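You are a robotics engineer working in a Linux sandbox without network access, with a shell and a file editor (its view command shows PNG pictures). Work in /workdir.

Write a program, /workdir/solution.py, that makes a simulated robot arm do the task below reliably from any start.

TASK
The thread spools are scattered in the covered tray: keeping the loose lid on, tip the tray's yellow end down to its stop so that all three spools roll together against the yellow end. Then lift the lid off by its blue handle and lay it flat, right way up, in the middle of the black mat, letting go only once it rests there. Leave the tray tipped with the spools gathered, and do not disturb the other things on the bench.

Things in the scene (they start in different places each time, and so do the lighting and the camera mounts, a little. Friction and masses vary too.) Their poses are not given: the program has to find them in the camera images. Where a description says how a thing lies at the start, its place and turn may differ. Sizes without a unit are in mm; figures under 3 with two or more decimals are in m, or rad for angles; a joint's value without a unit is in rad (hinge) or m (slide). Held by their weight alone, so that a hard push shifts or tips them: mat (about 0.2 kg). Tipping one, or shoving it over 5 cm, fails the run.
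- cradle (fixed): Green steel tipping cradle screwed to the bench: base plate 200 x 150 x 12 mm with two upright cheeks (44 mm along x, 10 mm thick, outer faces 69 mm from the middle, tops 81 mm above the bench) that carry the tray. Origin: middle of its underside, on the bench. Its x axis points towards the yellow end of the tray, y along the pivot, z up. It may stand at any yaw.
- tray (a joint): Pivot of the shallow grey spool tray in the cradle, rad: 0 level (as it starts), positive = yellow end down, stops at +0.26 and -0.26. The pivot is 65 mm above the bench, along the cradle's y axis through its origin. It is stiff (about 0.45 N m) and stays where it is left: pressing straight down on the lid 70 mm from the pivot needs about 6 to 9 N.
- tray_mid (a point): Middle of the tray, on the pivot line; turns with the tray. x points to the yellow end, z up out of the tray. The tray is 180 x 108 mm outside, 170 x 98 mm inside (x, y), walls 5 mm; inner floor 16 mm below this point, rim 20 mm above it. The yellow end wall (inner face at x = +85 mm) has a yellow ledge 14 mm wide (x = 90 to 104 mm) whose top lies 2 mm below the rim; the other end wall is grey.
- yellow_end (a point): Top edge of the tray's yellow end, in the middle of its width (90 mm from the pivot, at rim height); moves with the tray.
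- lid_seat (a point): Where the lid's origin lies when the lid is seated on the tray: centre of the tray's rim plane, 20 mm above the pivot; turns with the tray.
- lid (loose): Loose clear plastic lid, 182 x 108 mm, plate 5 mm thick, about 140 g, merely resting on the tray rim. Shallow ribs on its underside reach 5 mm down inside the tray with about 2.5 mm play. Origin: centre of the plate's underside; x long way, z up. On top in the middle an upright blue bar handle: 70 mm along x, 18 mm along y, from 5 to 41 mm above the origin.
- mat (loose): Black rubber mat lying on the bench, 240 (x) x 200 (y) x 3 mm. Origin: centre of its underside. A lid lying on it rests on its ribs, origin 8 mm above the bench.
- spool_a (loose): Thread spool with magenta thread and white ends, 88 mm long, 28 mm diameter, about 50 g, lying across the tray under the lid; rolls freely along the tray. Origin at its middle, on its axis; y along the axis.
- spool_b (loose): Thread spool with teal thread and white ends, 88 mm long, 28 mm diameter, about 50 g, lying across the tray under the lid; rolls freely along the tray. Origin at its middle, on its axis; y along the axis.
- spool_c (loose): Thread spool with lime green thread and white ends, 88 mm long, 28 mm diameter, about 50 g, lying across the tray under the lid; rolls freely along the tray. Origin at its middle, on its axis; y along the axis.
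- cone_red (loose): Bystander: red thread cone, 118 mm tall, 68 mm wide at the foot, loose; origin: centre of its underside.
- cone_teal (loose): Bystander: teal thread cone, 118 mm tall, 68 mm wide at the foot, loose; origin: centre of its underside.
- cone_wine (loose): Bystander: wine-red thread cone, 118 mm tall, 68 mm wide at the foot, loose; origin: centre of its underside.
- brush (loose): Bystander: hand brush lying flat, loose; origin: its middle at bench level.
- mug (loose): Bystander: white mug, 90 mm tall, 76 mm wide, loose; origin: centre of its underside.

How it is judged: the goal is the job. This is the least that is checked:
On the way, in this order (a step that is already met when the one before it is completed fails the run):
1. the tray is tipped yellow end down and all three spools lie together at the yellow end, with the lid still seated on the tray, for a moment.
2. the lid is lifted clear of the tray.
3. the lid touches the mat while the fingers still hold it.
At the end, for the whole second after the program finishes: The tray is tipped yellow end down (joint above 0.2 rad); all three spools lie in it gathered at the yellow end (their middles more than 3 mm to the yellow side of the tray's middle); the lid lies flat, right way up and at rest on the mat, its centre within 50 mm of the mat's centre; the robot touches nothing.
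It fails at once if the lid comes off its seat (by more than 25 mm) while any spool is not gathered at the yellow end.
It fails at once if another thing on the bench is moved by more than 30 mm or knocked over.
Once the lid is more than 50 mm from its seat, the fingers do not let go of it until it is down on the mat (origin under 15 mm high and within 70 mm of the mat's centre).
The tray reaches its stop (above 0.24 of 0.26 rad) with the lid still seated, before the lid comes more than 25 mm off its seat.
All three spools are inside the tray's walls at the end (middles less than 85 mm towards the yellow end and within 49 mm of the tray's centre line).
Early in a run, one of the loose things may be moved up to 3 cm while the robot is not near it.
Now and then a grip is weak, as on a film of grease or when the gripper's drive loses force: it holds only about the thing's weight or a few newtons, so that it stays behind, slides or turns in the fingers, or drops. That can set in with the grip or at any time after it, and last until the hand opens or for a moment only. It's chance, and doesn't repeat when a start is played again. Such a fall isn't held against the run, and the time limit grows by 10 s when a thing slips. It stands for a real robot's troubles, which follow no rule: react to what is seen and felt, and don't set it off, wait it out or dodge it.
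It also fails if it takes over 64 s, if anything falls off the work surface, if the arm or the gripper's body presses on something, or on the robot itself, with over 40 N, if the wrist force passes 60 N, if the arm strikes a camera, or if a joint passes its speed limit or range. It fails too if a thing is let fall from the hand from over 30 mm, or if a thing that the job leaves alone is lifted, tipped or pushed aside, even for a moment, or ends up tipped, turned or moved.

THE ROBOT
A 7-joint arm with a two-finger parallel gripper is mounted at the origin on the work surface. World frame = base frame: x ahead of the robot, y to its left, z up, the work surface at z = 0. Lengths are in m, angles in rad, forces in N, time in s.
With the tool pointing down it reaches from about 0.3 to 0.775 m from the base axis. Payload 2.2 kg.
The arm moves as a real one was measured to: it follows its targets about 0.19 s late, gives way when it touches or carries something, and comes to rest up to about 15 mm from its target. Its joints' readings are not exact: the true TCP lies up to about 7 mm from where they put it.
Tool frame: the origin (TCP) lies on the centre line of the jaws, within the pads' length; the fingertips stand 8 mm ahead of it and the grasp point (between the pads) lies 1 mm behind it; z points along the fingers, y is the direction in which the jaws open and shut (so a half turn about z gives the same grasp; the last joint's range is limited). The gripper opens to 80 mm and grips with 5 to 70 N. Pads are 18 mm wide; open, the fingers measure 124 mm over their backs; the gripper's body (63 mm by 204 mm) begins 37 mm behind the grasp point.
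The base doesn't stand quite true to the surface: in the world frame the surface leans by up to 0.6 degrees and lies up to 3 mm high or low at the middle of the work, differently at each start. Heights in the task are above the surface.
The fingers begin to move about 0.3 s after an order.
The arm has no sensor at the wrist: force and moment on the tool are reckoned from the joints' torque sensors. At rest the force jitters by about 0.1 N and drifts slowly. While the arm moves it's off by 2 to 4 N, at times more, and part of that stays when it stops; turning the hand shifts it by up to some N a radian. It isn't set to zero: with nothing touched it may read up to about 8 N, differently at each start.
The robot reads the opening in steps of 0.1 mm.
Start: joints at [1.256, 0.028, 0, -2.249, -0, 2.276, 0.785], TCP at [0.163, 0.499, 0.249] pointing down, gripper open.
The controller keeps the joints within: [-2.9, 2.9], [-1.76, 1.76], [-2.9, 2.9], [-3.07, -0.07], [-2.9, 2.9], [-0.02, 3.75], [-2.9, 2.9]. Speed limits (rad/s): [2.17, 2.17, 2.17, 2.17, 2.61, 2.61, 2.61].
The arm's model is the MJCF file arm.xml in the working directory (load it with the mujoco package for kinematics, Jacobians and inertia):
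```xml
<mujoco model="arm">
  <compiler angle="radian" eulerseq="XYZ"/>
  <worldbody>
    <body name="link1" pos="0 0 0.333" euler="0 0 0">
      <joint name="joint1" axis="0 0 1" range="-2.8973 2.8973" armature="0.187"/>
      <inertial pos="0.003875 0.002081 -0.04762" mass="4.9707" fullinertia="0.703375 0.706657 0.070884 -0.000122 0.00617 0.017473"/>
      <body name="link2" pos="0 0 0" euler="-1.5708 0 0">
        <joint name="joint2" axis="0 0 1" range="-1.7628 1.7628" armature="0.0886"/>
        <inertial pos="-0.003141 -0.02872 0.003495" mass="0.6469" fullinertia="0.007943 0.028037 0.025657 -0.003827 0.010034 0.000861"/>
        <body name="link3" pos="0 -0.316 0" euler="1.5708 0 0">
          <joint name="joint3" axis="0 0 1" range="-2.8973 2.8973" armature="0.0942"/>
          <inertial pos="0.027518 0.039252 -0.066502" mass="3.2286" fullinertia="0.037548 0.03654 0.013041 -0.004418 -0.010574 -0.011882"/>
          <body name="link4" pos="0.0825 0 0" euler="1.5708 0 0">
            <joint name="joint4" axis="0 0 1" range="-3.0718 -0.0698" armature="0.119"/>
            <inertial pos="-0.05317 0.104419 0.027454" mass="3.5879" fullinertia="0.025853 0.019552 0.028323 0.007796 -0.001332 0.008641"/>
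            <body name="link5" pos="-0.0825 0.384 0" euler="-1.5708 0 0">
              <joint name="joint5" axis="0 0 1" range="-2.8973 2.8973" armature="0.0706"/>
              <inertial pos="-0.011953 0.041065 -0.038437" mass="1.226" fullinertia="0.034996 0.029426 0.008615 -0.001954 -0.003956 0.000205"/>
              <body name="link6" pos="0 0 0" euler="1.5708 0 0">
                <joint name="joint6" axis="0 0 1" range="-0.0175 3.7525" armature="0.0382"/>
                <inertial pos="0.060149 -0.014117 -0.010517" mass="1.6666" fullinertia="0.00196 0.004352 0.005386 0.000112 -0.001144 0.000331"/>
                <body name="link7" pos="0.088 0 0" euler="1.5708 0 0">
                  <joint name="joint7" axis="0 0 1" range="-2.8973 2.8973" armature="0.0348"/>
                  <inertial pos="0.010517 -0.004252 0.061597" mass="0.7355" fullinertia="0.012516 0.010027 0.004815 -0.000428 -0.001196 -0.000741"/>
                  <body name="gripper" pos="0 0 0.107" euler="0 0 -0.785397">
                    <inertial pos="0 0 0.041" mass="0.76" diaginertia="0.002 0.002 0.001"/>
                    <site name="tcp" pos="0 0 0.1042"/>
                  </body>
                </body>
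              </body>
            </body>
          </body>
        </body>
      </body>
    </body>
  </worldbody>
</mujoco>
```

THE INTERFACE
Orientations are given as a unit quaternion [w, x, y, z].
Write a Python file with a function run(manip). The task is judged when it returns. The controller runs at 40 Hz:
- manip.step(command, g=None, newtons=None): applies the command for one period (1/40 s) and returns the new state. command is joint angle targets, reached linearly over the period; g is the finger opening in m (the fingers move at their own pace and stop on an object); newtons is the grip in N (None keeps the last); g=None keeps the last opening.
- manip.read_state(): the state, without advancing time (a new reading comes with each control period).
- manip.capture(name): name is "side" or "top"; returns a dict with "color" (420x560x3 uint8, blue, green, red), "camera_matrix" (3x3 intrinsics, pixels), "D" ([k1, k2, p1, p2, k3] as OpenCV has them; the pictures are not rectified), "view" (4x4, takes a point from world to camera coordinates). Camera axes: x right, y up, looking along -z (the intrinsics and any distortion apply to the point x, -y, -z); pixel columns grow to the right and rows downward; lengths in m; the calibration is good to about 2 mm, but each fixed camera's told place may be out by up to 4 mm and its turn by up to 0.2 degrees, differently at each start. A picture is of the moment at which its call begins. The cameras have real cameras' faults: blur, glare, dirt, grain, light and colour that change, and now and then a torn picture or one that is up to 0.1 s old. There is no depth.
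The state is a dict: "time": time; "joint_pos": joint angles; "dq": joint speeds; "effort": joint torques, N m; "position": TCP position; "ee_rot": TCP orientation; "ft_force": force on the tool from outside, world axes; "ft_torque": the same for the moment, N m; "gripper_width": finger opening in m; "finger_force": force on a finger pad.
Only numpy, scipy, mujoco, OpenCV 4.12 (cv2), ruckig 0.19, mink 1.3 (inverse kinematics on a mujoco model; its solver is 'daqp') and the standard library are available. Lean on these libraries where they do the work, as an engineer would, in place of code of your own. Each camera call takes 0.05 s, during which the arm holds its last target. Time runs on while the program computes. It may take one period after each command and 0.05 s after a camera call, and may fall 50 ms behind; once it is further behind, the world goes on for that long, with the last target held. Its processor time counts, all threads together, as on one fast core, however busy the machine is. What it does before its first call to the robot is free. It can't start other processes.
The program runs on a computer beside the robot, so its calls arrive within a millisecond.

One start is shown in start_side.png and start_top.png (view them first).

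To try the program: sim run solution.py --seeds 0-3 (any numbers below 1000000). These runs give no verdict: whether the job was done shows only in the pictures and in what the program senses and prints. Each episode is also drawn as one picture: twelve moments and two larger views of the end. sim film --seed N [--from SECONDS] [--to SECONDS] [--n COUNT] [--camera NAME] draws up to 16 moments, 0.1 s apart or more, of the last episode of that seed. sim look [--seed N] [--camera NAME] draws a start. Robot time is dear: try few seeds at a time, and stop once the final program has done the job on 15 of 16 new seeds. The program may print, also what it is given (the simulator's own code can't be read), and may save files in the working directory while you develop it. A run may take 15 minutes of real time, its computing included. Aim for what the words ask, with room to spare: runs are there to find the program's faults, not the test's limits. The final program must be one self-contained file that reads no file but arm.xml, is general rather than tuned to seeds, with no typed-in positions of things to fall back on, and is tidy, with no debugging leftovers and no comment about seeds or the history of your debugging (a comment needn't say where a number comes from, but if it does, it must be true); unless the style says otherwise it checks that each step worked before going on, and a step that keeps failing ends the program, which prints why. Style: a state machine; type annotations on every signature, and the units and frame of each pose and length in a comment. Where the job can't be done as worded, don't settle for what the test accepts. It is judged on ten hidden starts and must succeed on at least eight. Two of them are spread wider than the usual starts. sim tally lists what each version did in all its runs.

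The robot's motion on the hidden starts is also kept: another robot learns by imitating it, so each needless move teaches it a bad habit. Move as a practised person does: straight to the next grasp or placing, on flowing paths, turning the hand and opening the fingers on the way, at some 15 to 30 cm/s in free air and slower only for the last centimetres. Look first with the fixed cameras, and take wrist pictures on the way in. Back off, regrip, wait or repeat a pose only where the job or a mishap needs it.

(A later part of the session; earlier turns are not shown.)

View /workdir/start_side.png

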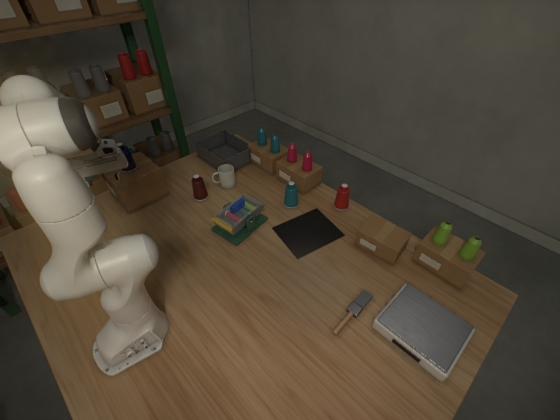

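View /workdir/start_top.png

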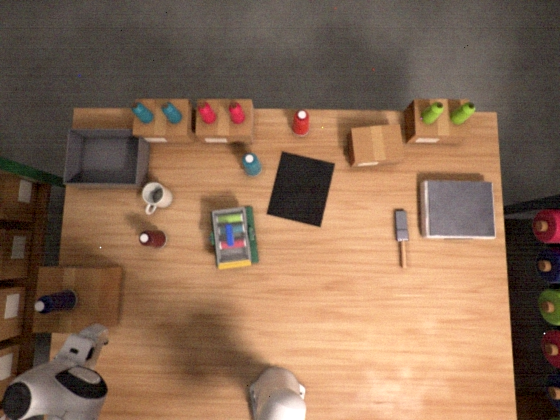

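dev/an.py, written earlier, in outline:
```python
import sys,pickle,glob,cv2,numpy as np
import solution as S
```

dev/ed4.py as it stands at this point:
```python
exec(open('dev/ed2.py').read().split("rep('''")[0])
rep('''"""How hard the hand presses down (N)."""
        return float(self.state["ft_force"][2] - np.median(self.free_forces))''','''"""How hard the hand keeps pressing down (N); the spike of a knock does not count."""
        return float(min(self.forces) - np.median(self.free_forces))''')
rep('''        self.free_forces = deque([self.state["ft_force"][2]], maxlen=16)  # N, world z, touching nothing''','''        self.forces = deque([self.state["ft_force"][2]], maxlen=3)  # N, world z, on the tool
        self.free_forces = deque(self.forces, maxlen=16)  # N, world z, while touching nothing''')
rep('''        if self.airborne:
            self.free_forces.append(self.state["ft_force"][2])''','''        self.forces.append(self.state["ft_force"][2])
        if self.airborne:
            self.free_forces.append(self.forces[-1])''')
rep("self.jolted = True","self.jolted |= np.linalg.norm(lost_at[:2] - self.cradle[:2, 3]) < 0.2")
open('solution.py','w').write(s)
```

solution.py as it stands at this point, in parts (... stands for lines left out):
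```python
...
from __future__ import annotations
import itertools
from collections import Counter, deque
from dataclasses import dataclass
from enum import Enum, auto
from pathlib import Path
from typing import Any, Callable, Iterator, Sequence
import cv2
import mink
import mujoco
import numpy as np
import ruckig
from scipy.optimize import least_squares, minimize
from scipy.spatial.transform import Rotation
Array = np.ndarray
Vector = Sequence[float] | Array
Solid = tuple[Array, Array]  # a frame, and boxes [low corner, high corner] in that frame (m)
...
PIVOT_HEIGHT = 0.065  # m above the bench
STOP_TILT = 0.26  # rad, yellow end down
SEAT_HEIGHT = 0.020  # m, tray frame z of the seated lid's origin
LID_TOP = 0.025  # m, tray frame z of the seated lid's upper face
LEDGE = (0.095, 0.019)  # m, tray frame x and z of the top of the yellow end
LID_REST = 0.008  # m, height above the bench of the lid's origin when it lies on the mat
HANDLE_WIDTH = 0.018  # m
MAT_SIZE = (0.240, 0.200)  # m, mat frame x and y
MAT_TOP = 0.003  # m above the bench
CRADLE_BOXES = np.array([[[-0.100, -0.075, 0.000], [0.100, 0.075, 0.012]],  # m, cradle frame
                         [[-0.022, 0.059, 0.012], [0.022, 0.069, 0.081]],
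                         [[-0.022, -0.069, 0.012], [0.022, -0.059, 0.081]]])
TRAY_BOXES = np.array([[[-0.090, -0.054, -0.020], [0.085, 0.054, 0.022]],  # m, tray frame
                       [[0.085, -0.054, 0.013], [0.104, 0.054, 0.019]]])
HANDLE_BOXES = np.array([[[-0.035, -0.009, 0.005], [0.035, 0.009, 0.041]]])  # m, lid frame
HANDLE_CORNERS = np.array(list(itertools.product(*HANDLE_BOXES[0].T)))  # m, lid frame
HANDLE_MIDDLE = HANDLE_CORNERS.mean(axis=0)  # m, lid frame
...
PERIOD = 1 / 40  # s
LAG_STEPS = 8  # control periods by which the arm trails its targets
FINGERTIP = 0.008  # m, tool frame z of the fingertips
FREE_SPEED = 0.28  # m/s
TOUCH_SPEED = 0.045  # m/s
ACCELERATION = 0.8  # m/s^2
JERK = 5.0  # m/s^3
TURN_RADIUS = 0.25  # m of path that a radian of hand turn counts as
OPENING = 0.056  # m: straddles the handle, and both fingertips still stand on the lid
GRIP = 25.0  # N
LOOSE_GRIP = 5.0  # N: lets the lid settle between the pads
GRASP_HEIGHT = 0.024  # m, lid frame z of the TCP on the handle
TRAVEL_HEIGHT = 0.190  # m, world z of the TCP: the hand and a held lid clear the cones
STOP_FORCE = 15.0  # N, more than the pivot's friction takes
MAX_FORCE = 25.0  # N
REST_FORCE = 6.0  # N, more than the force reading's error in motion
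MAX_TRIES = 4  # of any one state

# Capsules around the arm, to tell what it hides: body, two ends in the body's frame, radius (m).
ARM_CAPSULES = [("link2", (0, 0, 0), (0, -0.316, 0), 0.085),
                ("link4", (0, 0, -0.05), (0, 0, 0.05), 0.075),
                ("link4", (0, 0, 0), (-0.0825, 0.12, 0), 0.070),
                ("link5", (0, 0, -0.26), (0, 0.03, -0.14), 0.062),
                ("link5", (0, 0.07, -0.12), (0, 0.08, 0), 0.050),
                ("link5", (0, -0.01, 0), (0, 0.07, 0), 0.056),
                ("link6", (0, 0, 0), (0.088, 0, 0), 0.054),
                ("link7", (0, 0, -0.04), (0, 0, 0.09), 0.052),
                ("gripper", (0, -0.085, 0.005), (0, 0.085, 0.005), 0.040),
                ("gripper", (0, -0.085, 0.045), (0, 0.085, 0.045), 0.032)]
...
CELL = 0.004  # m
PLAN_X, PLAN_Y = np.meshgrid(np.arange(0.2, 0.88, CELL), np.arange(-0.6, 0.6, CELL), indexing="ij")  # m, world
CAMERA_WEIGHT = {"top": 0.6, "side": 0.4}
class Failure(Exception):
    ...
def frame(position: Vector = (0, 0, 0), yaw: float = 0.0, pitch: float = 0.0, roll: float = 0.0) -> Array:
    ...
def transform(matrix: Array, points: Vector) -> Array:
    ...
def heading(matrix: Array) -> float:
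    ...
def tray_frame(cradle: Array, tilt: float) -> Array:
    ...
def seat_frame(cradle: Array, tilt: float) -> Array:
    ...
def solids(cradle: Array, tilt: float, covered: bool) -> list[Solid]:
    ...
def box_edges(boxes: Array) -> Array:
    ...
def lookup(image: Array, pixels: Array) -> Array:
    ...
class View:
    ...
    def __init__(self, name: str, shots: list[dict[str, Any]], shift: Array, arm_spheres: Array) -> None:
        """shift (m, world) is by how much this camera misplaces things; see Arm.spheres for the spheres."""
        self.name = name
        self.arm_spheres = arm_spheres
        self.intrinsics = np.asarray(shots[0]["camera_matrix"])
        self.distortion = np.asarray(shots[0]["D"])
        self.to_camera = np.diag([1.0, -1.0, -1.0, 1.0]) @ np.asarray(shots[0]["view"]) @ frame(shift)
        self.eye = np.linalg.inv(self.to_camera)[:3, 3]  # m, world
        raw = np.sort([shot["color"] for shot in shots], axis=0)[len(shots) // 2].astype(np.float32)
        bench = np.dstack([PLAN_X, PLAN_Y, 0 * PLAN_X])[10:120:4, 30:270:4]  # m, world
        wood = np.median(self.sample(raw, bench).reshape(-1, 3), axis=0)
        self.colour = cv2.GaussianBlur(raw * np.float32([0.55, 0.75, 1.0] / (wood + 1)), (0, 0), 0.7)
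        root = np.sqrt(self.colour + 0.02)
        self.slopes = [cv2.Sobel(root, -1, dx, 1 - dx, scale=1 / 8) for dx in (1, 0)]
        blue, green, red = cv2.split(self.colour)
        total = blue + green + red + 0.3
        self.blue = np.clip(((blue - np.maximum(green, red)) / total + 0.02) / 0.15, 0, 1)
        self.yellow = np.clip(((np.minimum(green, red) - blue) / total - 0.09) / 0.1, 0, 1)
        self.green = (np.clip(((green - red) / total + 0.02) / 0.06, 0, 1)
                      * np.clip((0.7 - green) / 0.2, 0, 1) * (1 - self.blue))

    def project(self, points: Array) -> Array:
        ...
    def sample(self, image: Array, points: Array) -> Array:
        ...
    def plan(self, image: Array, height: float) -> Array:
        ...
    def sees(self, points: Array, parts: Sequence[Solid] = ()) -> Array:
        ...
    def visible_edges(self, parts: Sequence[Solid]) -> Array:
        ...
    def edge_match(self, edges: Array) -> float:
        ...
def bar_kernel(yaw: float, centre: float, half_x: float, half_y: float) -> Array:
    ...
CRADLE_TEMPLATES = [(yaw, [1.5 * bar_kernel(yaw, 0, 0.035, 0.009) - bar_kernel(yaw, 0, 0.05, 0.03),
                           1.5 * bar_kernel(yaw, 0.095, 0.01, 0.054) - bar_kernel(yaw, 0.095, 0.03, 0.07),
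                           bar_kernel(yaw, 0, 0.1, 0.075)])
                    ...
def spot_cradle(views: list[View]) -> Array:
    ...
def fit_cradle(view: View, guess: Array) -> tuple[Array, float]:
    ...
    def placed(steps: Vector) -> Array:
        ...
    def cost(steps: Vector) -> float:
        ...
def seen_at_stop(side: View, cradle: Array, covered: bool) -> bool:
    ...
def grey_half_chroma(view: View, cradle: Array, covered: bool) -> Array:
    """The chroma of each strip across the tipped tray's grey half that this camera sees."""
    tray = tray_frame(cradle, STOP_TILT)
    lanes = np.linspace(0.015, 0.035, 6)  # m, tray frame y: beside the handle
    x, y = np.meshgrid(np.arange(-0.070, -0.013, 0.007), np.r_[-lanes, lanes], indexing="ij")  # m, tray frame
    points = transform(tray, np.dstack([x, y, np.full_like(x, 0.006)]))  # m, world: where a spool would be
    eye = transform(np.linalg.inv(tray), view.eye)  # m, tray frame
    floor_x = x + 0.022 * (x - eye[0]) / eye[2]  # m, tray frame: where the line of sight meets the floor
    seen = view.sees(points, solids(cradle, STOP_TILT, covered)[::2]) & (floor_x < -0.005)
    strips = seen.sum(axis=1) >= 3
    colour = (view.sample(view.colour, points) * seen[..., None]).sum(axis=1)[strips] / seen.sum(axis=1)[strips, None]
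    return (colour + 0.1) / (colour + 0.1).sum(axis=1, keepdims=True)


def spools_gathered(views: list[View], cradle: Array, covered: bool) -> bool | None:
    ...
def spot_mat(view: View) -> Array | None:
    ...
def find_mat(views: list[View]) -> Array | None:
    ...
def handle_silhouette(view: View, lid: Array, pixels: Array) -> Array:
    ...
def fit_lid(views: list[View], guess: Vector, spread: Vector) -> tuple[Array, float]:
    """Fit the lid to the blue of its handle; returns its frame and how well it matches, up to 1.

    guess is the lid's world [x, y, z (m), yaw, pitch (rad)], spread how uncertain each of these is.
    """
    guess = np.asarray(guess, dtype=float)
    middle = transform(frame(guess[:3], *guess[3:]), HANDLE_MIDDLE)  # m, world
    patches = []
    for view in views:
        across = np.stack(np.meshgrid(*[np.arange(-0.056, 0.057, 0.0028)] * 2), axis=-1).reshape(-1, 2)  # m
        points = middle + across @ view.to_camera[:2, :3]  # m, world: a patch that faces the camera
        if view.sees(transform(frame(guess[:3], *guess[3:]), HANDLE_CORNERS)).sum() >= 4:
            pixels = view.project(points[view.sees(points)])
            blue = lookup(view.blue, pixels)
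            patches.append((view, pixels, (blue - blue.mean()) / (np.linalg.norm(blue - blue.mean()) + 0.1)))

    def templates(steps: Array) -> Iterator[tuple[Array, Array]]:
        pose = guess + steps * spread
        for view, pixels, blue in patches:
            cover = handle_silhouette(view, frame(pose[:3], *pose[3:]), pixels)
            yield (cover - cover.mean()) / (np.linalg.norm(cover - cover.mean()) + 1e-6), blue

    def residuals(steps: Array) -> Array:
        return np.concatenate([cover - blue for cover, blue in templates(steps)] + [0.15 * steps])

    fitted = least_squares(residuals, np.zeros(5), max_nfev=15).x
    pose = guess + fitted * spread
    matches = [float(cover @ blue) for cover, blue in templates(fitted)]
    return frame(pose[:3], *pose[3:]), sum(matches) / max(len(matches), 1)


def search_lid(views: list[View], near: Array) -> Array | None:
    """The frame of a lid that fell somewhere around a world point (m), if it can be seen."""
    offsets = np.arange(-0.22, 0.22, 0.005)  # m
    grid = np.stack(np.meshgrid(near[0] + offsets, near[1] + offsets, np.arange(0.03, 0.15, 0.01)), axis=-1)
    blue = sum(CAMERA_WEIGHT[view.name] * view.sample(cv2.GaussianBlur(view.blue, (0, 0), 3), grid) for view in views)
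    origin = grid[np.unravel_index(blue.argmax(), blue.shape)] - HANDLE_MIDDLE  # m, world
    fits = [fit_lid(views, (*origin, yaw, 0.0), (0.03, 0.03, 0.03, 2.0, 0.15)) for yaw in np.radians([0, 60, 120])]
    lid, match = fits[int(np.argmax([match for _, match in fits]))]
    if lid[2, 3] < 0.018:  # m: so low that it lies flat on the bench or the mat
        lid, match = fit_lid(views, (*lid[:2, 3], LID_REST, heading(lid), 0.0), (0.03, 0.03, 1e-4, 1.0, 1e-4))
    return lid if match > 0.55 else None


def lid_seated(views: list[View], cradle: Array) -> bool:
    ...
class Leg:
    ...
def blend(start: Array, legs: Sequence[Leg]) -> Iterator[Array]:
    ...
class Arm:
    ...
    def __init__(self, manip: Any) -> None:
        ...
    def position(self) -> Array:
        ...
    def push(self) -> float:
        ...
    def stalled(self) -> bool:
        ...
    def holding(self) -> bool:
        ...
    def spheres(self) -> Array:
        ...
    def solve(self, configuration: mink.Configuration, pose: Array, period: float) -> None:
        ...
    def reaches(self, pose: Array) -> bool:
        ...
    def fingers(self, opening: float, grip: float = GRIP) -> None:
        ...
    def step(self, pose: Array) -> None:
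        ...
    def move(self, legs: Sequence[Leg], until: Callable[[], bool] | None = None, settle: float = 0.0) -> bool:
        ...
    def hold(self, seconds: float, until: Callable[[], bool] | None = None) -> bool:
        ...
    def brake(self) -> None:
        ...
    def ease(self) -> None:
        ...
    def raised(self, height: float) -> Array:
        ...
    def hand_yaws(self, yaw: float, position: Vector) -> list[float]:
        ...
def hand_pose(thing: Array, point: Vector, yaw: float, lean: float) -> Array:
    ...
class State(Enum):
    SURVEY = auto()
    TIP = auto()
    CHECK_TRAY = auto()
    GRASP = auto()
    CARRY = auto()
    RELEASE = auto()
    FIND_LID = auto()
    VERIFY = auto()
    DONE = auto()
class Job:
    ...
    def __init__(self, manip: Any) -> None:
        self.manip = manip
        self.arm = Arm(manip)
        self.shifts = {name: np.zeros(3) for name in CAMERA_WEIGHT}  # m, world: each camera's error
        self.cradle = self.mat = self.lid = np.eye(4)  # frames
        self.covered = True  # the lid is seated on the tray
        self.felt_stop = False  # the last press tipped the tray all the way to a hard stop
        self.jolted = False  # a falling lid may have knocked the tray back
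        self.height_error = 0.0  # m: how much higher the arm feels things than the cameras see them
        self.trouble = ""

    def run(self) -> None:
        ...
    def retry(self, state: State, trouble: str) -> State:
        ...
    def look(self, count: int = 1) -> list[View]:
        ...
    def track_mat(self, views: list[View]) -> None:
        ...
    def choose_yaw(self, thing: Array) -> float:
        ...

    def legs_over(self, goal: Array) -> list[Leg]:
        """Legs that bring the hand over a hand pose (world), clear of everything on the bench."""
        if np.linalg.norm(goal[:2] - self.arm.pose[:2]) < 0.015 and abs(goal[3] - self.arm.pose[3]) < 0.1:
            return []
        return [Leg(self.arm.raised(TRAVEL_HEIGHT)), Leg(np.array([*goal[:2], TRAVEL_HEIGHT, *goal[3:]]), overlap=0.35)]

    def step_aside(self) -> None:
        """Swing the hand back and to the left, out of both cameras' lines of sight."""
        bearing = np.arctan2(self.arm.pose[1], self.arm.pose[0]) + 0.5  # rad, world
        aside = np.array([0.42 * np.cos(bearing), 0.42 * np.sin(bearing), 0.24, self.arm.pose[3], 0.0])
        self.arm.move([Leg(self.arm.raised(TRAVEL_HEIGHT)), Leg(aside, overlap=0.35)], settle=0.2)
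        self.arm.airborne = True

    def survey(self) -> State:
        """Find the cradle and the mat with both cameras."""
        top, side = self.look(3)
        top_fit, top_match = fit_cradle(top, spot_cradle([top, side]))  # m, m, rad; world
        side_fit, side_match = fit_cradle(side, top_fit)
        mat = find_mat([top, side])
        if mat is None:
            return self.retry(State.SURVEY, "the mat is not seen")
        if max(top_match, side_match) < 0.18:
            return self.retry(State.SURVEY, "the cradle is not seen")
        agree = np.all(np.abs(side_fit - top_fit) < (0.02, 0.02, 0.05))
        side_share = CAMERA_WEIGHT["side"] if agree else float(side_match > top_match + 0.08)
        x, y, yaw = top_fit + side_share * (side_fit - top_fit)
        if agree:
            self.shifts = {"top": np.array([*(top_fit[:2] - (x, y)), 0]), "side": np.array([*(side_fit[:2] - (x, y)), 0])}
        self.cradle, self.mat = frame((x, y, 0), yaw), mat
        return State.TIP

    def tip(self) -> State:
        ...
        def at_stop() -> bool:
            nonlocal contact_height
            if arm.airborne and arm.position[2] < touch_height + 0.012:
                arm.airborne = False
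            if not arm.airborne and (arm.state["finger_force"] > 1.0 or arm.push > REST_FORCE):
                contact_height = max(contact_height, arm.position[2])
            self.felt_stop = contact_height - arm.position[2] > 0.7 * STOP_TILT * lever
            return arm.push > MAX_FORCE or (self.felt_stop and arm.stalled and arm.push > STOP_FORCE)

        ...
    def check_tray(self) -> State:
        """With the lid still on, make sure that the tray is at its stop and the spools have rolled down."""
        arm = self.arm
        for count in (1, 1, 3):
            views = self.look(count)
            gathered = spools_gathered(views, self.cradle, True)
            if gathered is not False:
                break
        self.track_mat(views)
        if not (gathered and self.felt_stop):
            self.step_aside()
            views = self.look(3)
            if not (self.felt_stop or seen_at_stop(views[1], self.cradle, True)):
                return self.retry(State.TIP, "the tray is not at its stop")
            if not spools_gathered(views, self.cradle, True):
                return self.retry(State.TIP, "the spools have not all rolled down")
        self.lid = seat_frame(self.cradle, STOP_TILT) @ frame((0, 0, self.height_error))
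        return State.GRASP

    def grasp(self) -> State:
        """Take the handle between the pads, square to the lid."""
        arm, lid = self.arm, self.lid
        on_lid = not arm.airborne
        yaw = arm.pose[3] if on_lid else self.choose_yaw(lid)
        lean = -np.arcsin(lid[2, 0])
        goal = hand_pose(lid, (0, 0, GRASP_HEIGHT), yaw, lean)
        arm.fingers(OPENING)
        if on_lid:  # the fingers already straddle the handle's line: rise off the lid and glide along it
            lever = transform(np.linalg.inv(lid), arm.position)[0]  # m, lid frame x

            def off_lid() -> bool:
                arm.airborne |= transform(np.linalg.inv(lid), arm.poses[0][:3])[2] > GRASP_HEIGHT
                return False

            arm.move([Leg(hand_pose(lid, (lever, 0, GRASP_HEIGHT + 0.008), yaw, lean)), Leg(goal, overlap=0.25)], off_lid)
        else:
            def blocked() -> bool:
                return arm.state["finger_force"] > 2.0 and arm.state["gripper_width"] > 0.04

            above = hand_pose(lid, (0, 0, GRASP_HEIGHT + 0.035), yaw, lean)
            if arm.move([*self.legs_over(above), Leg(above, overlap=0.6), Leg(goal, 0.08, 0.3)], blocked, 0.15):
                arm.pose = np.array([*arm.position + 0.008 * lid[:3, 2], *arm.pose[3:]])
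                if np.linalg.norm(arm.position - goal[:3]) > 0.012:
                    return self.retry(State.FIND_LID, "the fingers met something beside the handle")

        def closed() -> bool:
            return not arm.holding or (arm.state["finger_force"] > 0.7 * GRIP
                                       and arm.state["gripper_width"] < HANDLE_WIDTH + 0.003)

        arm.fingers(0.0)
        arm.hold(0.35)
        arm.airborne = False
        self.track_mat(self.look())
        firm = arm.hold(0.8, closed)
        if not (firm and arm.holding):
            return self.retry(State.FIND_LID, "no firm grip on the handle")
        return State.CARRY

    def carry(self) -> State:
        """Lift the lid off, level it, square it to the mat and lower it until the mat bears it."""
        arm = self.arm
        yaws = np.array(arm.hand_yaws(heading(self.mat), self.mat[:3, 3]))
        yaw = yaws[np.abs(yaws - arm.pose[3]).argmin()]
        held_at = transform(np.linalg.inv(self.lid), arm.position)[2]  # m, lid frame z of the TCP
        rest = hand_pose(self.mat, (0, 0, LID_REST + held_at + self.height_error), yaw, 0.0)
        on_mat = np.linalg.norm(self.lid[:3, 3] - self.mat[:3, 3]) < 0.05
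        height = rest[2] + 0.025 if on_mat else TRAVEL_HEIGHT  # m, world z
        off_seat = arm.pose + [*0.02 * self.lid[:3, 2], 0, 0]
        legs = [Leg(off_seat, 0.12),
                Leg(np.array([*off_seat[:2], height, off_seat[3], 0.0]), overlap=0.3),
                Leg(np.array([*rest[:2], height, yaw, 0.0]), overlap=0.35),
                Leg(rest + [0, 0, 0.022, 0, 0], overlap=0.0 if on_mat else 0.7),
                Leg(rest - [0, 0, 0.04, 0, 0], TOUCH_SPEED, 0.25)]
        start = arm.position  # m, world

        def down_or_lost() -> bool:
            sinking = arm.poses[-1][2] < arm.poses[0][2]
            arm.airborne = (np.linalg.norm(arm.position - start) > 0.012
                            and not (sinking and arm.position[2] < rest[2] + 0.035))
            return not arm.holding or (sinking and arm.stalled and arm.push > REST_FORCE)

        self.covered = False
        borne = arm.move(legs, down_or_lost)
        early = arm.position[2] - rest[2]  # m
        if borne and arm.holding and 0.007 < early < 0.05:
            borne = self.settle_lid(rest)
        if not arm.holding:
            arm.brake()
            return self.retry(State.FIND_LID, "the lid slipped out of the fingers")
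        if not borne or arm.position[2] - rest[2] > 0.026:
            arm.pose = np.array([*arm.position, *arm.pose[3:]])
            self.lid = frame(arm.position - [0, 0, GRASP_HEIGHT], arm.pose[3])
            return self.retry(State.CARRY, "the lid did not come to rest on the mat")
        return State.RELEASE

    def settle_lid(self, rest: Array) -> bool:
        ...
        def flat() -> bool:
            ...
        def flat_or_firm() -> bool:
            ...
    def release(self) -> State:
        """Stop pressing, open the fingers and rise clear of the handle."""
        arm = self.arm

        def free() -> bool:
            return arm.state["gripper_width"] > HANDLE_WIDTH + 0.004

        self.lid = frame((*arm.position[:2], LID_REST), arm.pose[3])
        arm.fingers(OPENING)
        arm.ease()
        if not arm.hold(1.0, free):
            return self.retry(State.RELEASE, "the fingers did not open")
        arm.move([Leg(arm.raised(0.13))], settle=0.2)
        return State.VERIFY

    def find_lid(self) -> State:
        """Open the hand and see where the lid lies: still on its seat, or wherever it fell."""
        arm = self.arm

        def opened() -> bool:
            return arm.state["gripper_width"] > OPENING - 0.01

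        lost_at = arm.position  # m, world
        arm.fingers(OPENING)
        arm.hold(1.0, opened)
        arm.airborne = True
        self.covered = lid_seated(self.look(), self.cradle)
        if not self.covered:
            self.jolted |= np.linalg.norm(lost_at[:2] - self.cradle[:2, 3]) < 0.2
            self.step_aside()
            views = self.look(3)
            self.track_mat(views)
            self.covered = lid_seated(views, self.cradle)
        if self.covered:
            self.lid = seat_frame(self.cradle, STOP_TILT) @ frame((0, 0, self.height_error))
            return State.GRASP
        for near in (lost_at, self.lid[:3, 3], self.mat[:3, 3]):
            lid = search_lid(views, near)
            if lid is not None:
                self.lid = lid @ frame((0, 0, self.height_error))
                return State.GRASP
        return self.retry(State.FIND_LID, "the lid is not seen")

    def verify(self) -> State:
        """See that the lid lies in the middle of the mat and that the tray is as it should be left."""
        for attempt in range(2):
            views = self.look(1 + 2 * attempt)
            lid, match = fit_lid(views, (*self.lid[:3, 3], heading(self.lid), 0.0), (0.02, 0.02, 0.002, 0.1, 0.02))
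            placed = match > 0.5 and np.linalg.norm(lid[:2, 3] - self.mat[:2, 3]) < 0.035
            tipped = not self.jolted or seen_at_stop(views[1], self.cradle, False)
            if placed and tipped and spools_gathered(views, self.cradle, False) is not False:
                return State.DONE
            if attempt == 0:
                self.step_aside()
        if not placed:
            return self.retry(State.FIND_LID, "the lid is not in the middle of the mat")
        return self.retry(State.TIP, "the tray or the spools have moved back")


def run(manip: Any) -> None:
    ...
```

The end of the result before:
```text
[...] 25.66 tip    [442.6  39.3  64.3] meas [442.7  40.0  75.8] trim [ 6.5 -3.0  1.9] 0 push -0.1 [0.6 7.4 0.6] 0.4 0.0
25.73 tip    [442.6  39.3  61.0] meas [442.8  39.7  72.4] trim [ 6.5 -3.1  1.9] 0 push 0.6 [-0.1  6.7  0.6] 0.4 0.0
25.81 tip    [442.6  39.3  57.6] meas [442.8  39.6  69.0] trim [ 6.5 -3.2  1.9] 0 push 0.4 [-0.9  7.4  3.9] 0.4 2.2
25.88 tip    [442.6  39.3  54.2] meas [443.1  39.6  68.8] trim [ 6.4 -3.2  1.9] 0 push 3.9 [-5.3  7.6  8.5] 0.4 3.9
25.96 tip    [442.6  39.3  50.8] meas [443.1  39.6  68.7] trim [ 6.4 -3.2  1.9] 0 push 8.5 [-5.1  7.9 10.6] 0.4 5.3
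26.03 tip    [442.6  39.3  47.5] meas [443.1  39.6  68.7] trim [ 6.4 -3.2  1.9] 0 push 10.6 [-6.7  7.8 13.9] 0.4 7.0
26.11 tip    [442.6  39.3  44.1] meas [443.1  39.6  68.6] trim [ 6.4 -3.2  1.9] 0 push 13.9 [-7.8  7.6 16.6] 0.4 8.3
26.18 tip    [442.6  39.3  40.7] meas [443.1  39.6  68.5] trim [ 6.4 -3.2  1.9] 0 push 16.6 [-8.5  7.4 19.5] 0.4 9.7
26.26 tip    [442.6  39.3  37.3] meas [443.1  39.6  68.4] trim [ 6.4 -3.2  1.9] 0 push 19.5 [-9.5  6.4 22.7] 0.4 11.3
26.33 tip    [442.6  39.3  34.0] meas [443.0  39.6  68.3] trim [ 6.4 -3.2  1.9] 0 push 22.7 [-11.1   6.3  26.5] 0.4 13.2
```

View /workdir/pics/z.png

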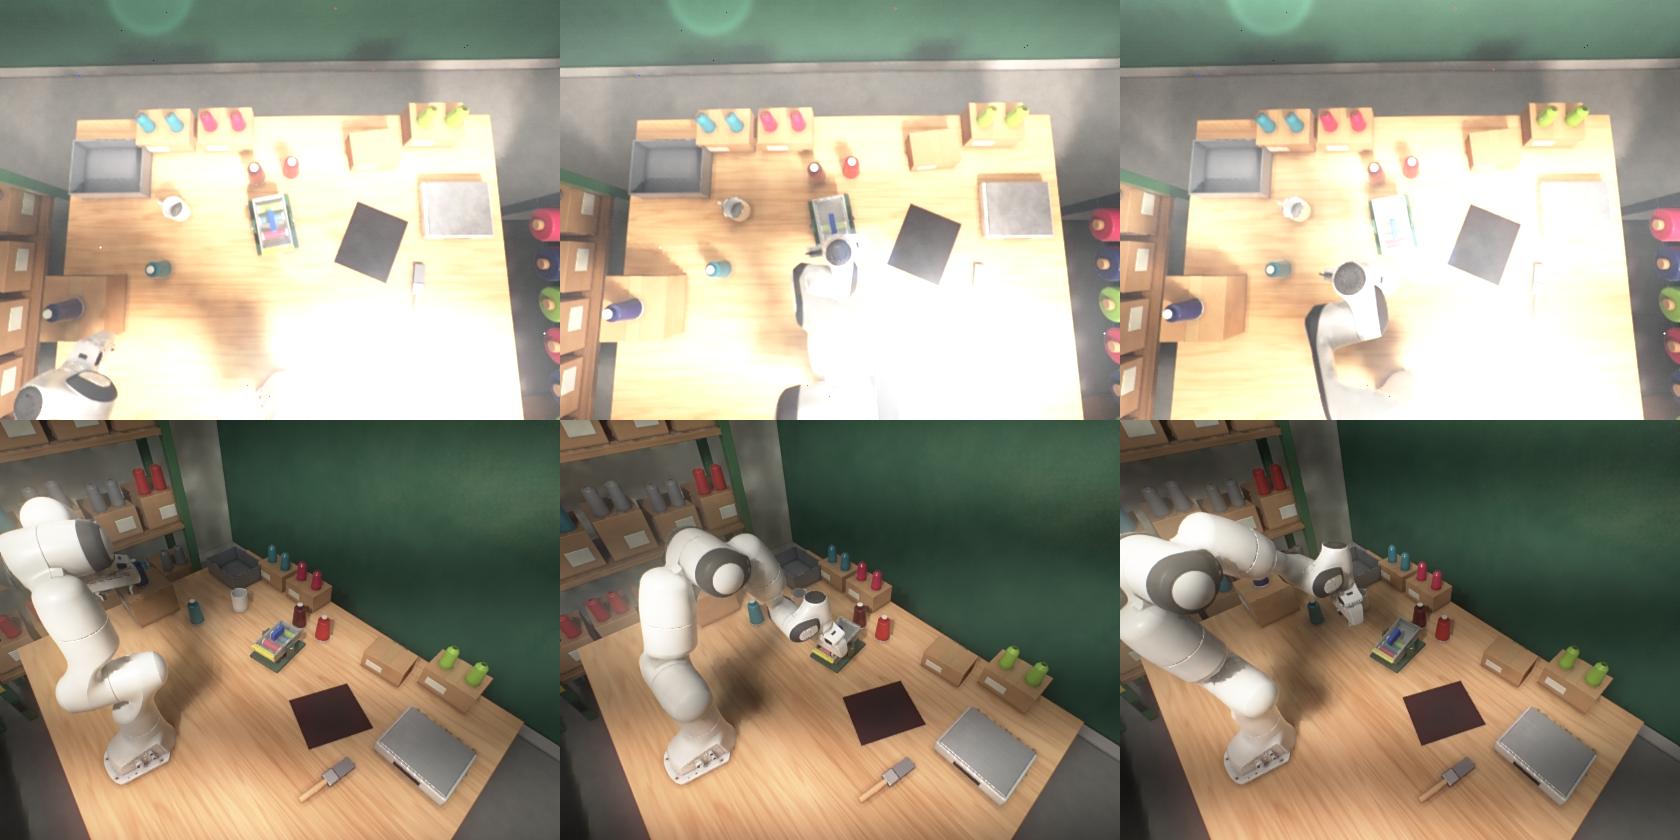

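```bash
cd /workdir; cat > dev/ed5.py <<'E'
exec(open('dev/ed2.py').read().split("rep('''")[0])
rep('''.reshape(-1, 3), axis=0)
        self.colour''','''.reshape(-1, 3), axis=0)
        wood = np.minimum(wood, wood[2] * np.array([0.72, 0.88, 1.0]))  # glare can bleach the bench white
        self.burnt = np.float32(raw.min(axis=2) > 240)
        self.colour''')
rep('''[::2]) & (floor_x < -0.005)
''','''[::2]) & (floor_x < -0.005)
    seen &= view.sample(view.burnt, points) < 0.5
''')
between("            blue = lookup(view.blue, pixels)","def search_lid",'''            blue = lookup(view.blue, pixels)
            patches.append((view, pixels, blue - blue.mean()))
    # Each camera counts by how much blue it shows, so that one blinded by glare drops out.
    signal = np.sqrt(sum(blue @ blue for _, _, blue in patches) + 2.0)

    def residuals(steps: Array) -> Array:
        pose = guess + steps * spread
        misfits = []
        for view, pixels, blue in patches:
            cover = handle_silhouette(view, frame(pose[:3], *pose[3:]), pixels)
            cover -= cover.mean()
            misfits.append((cover * np.linalg.norm(blue) / (np.linalg.norm(cover) + 1e-6) - blue) / signal)
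        return np.concatenate([0.1 * steps, *misfits])

    result = least_squares(residuals, np.zeros(5), max_nfev=15)
    pose = guess + result.x * spread
    match = 1 - 2.0 / signal ** 2 - 0.5 * (result.fun[5:] ** 2).sum()  # the correlation
    return frame(pose[:3], *pose[3:]), float(match)


''')
between("def search_lid","    origin = grid",'''def search_lid(views: list[View], cradle: Array, near: Array) -> Array | None:
    """The frame of a lid that fell somewhere around a world point (m), if it can be seen."""
    offsets = np.arange(-0.25, 0.25, 0.005)  # m
    grid = np.stack(np.meshgrid(near[0] + offsets, near[1] + offsets, np.arange(0.03, 0.15, 0.01)), axis=-1)  # m, world
    blue = sum(CAMERA_WEIGHT[view.name] * view.sample(cv2.GaussianBlur(view.blue, (0, 0), 3), grid) for view in views)
    # One camera alone gives no depth, so places near the fall, on the tray or the bench, are favoured.
    local = transform(np.linalg.inv(seat_frame(cradle, STOP_TILT)), grid)  # m, seat frame
    over_tray = np.all(np.abs(local[..., :2]) < TRAY_BOXES[0, 1, :2], axis=-1)
    afloat = np.abs(np.where(over_tray, local[..., 2], grid[..., 2] - LID_REST) - HANDLE_MIDDLE[2])  # m
    blue = blue * (1 - 3.0 * afloat - 1.0 * np.linalg.norm(grid[..., :2] - near[:2], axis=-1))
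''')
between("    def step_aside","    def survey",'''    def step_aside(self, point: Array) -> None:
        """Swing the hand back and to the left of a world point (m), so that both cameras see it."""
        bearing = np.arctan2(point[1], point[0]) + 0.6  # rad, world
        aside = np.array([0.37 * np.cos(bearing), 0.37 * np.sin(bearing), 0.23, self.arm.pose[3], 0.0])
        self.arm.move([Leg(self.arm.raised(TRAVEL_HEIGHT)), Leg(aside, overlap=0.35)], settle=0.2)
        self.arm.airborne = True

''')
between("        top_fit, top_match =","        self.cradle, self.mat = frame",'''        guess = spot_cradle([top, side])  # m, m, rad; world
        (top_fit, top_match), (side_fit, side_match) = fit_cradle(top, guess), fit_cradle(side, guess)
        mat = find_mat([top, side])
        if mat is None:
            return self.retry(State.SURVEY, "the mat is not seen")
        if max(top_match, side_match) < 0.18:
            return self.retry(State.SURVEY, "the cradle is not seen")
        weights = np.array([CAMERA_WEIGHT["top"] * top_match ** 2, CAMERA_WEIGHT["side"] * side_match ** 2])
        if np.all(np.abs(side_fit - top_fit) < (0.02, 0.02, 0.05)):
            x, y, yaw = np.average([top_fit, side_fit], axis=0, weights=weights)
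            self.shifts = {"top": np.r_[top_fit[:2] - (x, y), 0], "side": np.r_[side_fit[:2] - (x, y), 0]}
        else:
            x, y, yaw = (top_fit, side_fit)[weights.argmax()]
''')
rep("            self.step_aside()\n            views = self.look(3)\n            if not (self.felt_stop","            self.step_aside(self.cradle[:3, 3])\n            views = self.look(3)\n            if not (self.felt_stop")
rep('''            return arm.push > MAX_FORCE or (self.felt_stop and arm.stalled and arm.push > STOP_FORCE)
''','''            return arm.stalled and arm.push > (STOP_FORCE if self.felt_stop or not self.covered else MAX_FORCE)
''')
rep("MAX_FORCE = 25.0  # N","MAX_FORCE = 22.0  # N, for a tray that has not been felt to move")
between("        lost_at = arm.position","    def verify",'''        arm.fingers(OPENING)
        arm.hold(1.0, opened)
        arm.airborne = True
        self.covered = lid_seated(self.look(), self.cradle)
        if not self.covered:
            self.jolted |= np.linalg.norm(self.lid[:2, 3] - self.cradle[:2, 3]) < 0.2
            self.step_aside(self.lid[:3, 3])
            views = self.look(3)
            self.track_mat(views)
            self.covered = lid_seated(views, self.cradle)
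        lid = seat_frame(self.cradle, STOP_TILT) if self.covered else search_lid(views, self.cradle, self.lid[:3, 3])
        if lid is None:
            return self.retry(State.FIND_LID, "the lid is not seen")
        self.lid = lid @ frame((0, 0, self.height_error))
        return State.GRASP

''')
rep('''            arm.brake()
''','''            self.lid = frame(arm.position, arm.pose[3])
            arm.brake()
''')
rep("self.cradle = self.mat = self.lid = np.eye(4)  # frames","self.cradle = self.mat = np.eye(4)  # frames\n        self.lid = np.eye(4)  # frame: where the lid was last known to be")
rep('''            if attempt == 0:
                self.step_aside()''','''            if attempt == 0:
                self.step_aside((self.cradle if placed else self.lid)[:3, 3])''')
rep('''                return arm.state["finger_force"] > 2.0 and arm.state["gripper_width"] > 0.04
''','''                arm.airborne &= arm.position[2] > goal[2] + 0.03
                return arm.stalled and arm.push > REST_FORCE
''')
rep('''            if arm.move([*self.legs_over(above), Leg(above, overlap=0.6), Leg(goal, 0.08, 0.3)], blocked, 0.15):
                arm.pose = np.array([*arm.position + 0.008 * lid[:3, 2], *arm.pose[3:]])
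                if np.linalg.norm(arm.position - goal[:3]) > 0.012:
                    return self.retry(State.FIND_LID, "the fingers met something beside the handle")
''','''            if arm.move([*self.legs_over(above), Leg(above, overlap=0.6), Leg(goal, 0.08, 0.3)], blocked, 0.15):
                short = arm.position[2] - goal[2]  # m
                arm.move([Leg(arm.raised(arm.position[2] + 0.003))])
                if short > 0.016:
                    return self.retry(State.FIND_LID, "the hand met something on its way to the handle")
''')
open('solution.py','w').write(s)
E
python dev/ed5.py
cat > dev/off3.py <<'E'
from an import *
np.set_printoptions(precision=1)
far=np.array([[0,0,-5,.01]])
class M:
    def __init__(s,caps): s.c=list(caps)
    def read_state(s): return D0['state']
    def capture(s,n): return s.c.pop(0)
D0=pickle.load(open(sorted(glob.glob('data/g_*'))[0],'rb'))
def burn(caps,k,gain,add):
    o=[dict(c) for c in caps]
    for c in o[k::2]: c['color']=np.clip(c['color']*float(gain)+add,0,255).astype(np.uint8)
    return o
sets=[pickle.load(open(f,'rb'))['caps'] for f in sorted(glob.glob('data/g_*'))[:4]]+[pickle.load(open(f,'rb'))['looks'][0]['caps'] for f in glob.glob('logs/[remlsb]*.pkl')]
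for caps in sets:
    res=[]
    for k,g,a in((0,1,0),(0,1.8,40),(0,0,255),(1,0,255),(1,.3,0)):
        j=S.Job(M(burn(caps,k,g,a))); st=j.survey()
        res.append(np.r_[j.cradle[:2,3]*1e3,np.degrees(S.heading(j.cradle)),j.mat[:2,3]*1e3])
    print(res[0][:3],*[r-res[0] for r in res[1:]])
np.set_printoptions(precision=3)
for f in glob.glob('logs/[emlb]*.pkl'):
    d=pickle.load(open(f,'rb')); C=d['cradle']
    l=[l for l in d['looks'] if l['tag']=='find_lid' and len(l['caps'])==6][0]
    near=[x for x in d['log'] if x[0]=='carry' and x[5]['gripper_width']<.0108][0][5]['position']
    for k,g,a in((0,1,0),(0,0,255),(1,0,255)):
        vs=views(dict(l,caps=burn(l['caps'],k,g,a))); L=S.search_lid(vs,C,near)
        print(f,near,S.lid_seated(vs,C),None if L is None else (L[:3,3],round(S.heading(L),2),round(-L[2,0],2)))
E
python dev/off3.py
```

```text
[ 523.7  154.  -174. ] [-2.7 -2.1 -0.2  0.1  0.2] [-3.1 -1.9 -0.1 -3.5 -1.9] [3.1 1.9 0.1 3.5 1.9] [-0.1 -0.1 -0.1 -0.1 -0. ]
[ 522.8   43.6 -146.8] [-1.2 -0.6 -0.  -0.  -0.1] [-0.7  1.2 -0.  -1.4  0.2] [ 0.4 -0.7  0.   1.4 -0.2] [-0.  0.  0.  0.  0.]
[627.2 119.5 161.2] [-0.4 -5.1 -0.   0.2  0. ] [-0.7 -6.  -0.   0.7 -5.7] [ 1.   6.7  0.1 -0.7  5.7] [-0.1 -0.1  0.  -0.1  0. ]
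[613.8  49.9  29.8] [ -10.5   -7.3 -179.7   -0.1    0.1] [  -7.    -6.6 -179.7   -2.    -1.4] [ 0.8  2.2 -0.   2.   1.4] [-1.7 -1.   0.1  0.  -0. ]
0.0 s: the cradle is not seen; going to SURVEY
[ 573.2   31.7 -169.2] [-0.6 -1.5 -0.   1.5 -1.5] [-0.6 -1.5 -0.   1.5 -1.5] [-573.2  -31.7  169.2 -508.9  320.4] [-0.  -0.  -0.  -0.1  0.1]
[665.6 143.6 -77.3] [ 0.1 -0.9 -0.4  0.1  0.2] [ 0.1 -0.9 -0.4 -0.3 -1.2] [-0.1  0.9  0.3  0.3  1.2] [-0.1  0.1  0.1  0.1 -0.1]
[ 654.7  125.3 -126.8] [-1.2  0.9 -0.1  0.1  0.2] [-1.2  2.6 -0.2 -1.   2.5] [ 0.3 -2.7  0.6  1.  -2.5] [-0.2 -0.1  0.1  0.5 -0.8]
[610.6 193.9 -45.2] [1.1 0.5 0.2 0.1 0.1] [3.  2.1 0.1 1.5 2.1] [-2.5 -1.5 -0.1 -1.5 -2.1] [-0.   0.1 -0.1  0.1 -0. ]
[ 485.4  128.9 -115.4] [-3.  -0.  -0.  -0.3  0.3] [-4.6 -1.  -0.1 -2.7  1.1] [ 2.8  0.6 -0.   2.7 -1.1] [-0.1 -0.1 -0.   0.   0. ]
[591.6  81.3 -99. ] [-1.9  0.2 -0.2 -0.2  0.2] [-0.3  2.6 -0.2 -1.6  0.7] [ 0.1 -1.5  0.1  1.6 -0.7] [ 0.  0.  0. -0.  0.]
[570.3 116.1 160.5] [-2.3 -1.8  0.2  0.1 -0.1] [-3.8 -1.1  0.  -3.4 -1.3] [ 3.4  1.2 -0.   3.4  1.3] [-0.  -0.  -0.  -0.1  0.1]
[580.3  16.2 130.2] [-0.3 -2.7  0.4  0.3 -2.2] [-0.2 -3.9  0.6  0.3 -2.2] [ 0.1  2.8 -0.4 -0.3  2.2] [ 0.   0.1 -0.  -0.2 -0.1]
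[ 482.9  240.2 -150.8] [-1.2 -0.3  0.2  0.2  0.1] [-1.4 -0.4  0.5  0.5  0.1] [ 1.1  0.3 -0.4 -0.5 -0.1] [-0.  -0.  -0.  -0.1 -0.1]
logs/back_574_33.pkl [ 0.555 -0.054  0.186] False (array([0.557, 0.037, 0.075]), -2.85, np.float64(0.01))
logs/back_574_33.pkl [ 0.555 -0.054  0.186] False (array([0.557, 0.037, 0.075]), -2.85, np.float64(0.01))
logs/back_574_33.pkl [ 0.555 -0.054  0.186] False None
logs/edge_485_128.pkl [0.57  0.006 0.194] False (array([ 0.553, -0.003,  0.02 ]), 0.7, np.float64(0.04))
logs/edge_485_128.pkl [0.57  0.006 0.194] False (array([0.56 , 0.006, 0.008]), 0.66, np.float64(0.0))
logs/edge_485_128.pkl [0.57  0.006 0.194] False (array([ 0.556, -0.003,  0.008]), 0.76, np.float64(-0.0))
logs/mid_571_116.pkl [ 0.498 -0.216  0.193] False (array([ 0.52 , -0.133,  0.008]), 3.07, np.float64(0.0))
logs/mid_571_116.pkl [ 0.498 -0.216  0.193] False (array([ 0.523, -0.129,  0.008]), -3.05, np.float64(-0.0))
logs/mid_571_116.pkl [ 0.498 -0.216  0.193] False (array([ 0.52 , -0.133,  0.008]), 3.04, np.float64(0.0))
logs/late_580_16.pkl [ 0.511 -0.316  0.061] False (array([ 0.514, -0.297,  0.008]), 0.15, np.float64(-0.0))
logs/late_580_16.pkl [ 0.511 -0.316  0.061] False (array([ 0.517, -0.293,  0.008]), 0.16, np.float64(0.0))
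logs/late_580_16.pkl [ 0.511 -0.316  0.061] False (array([ 0.514, -0.3  ,  0.008]), 0.13, np.float64(0.0))
```

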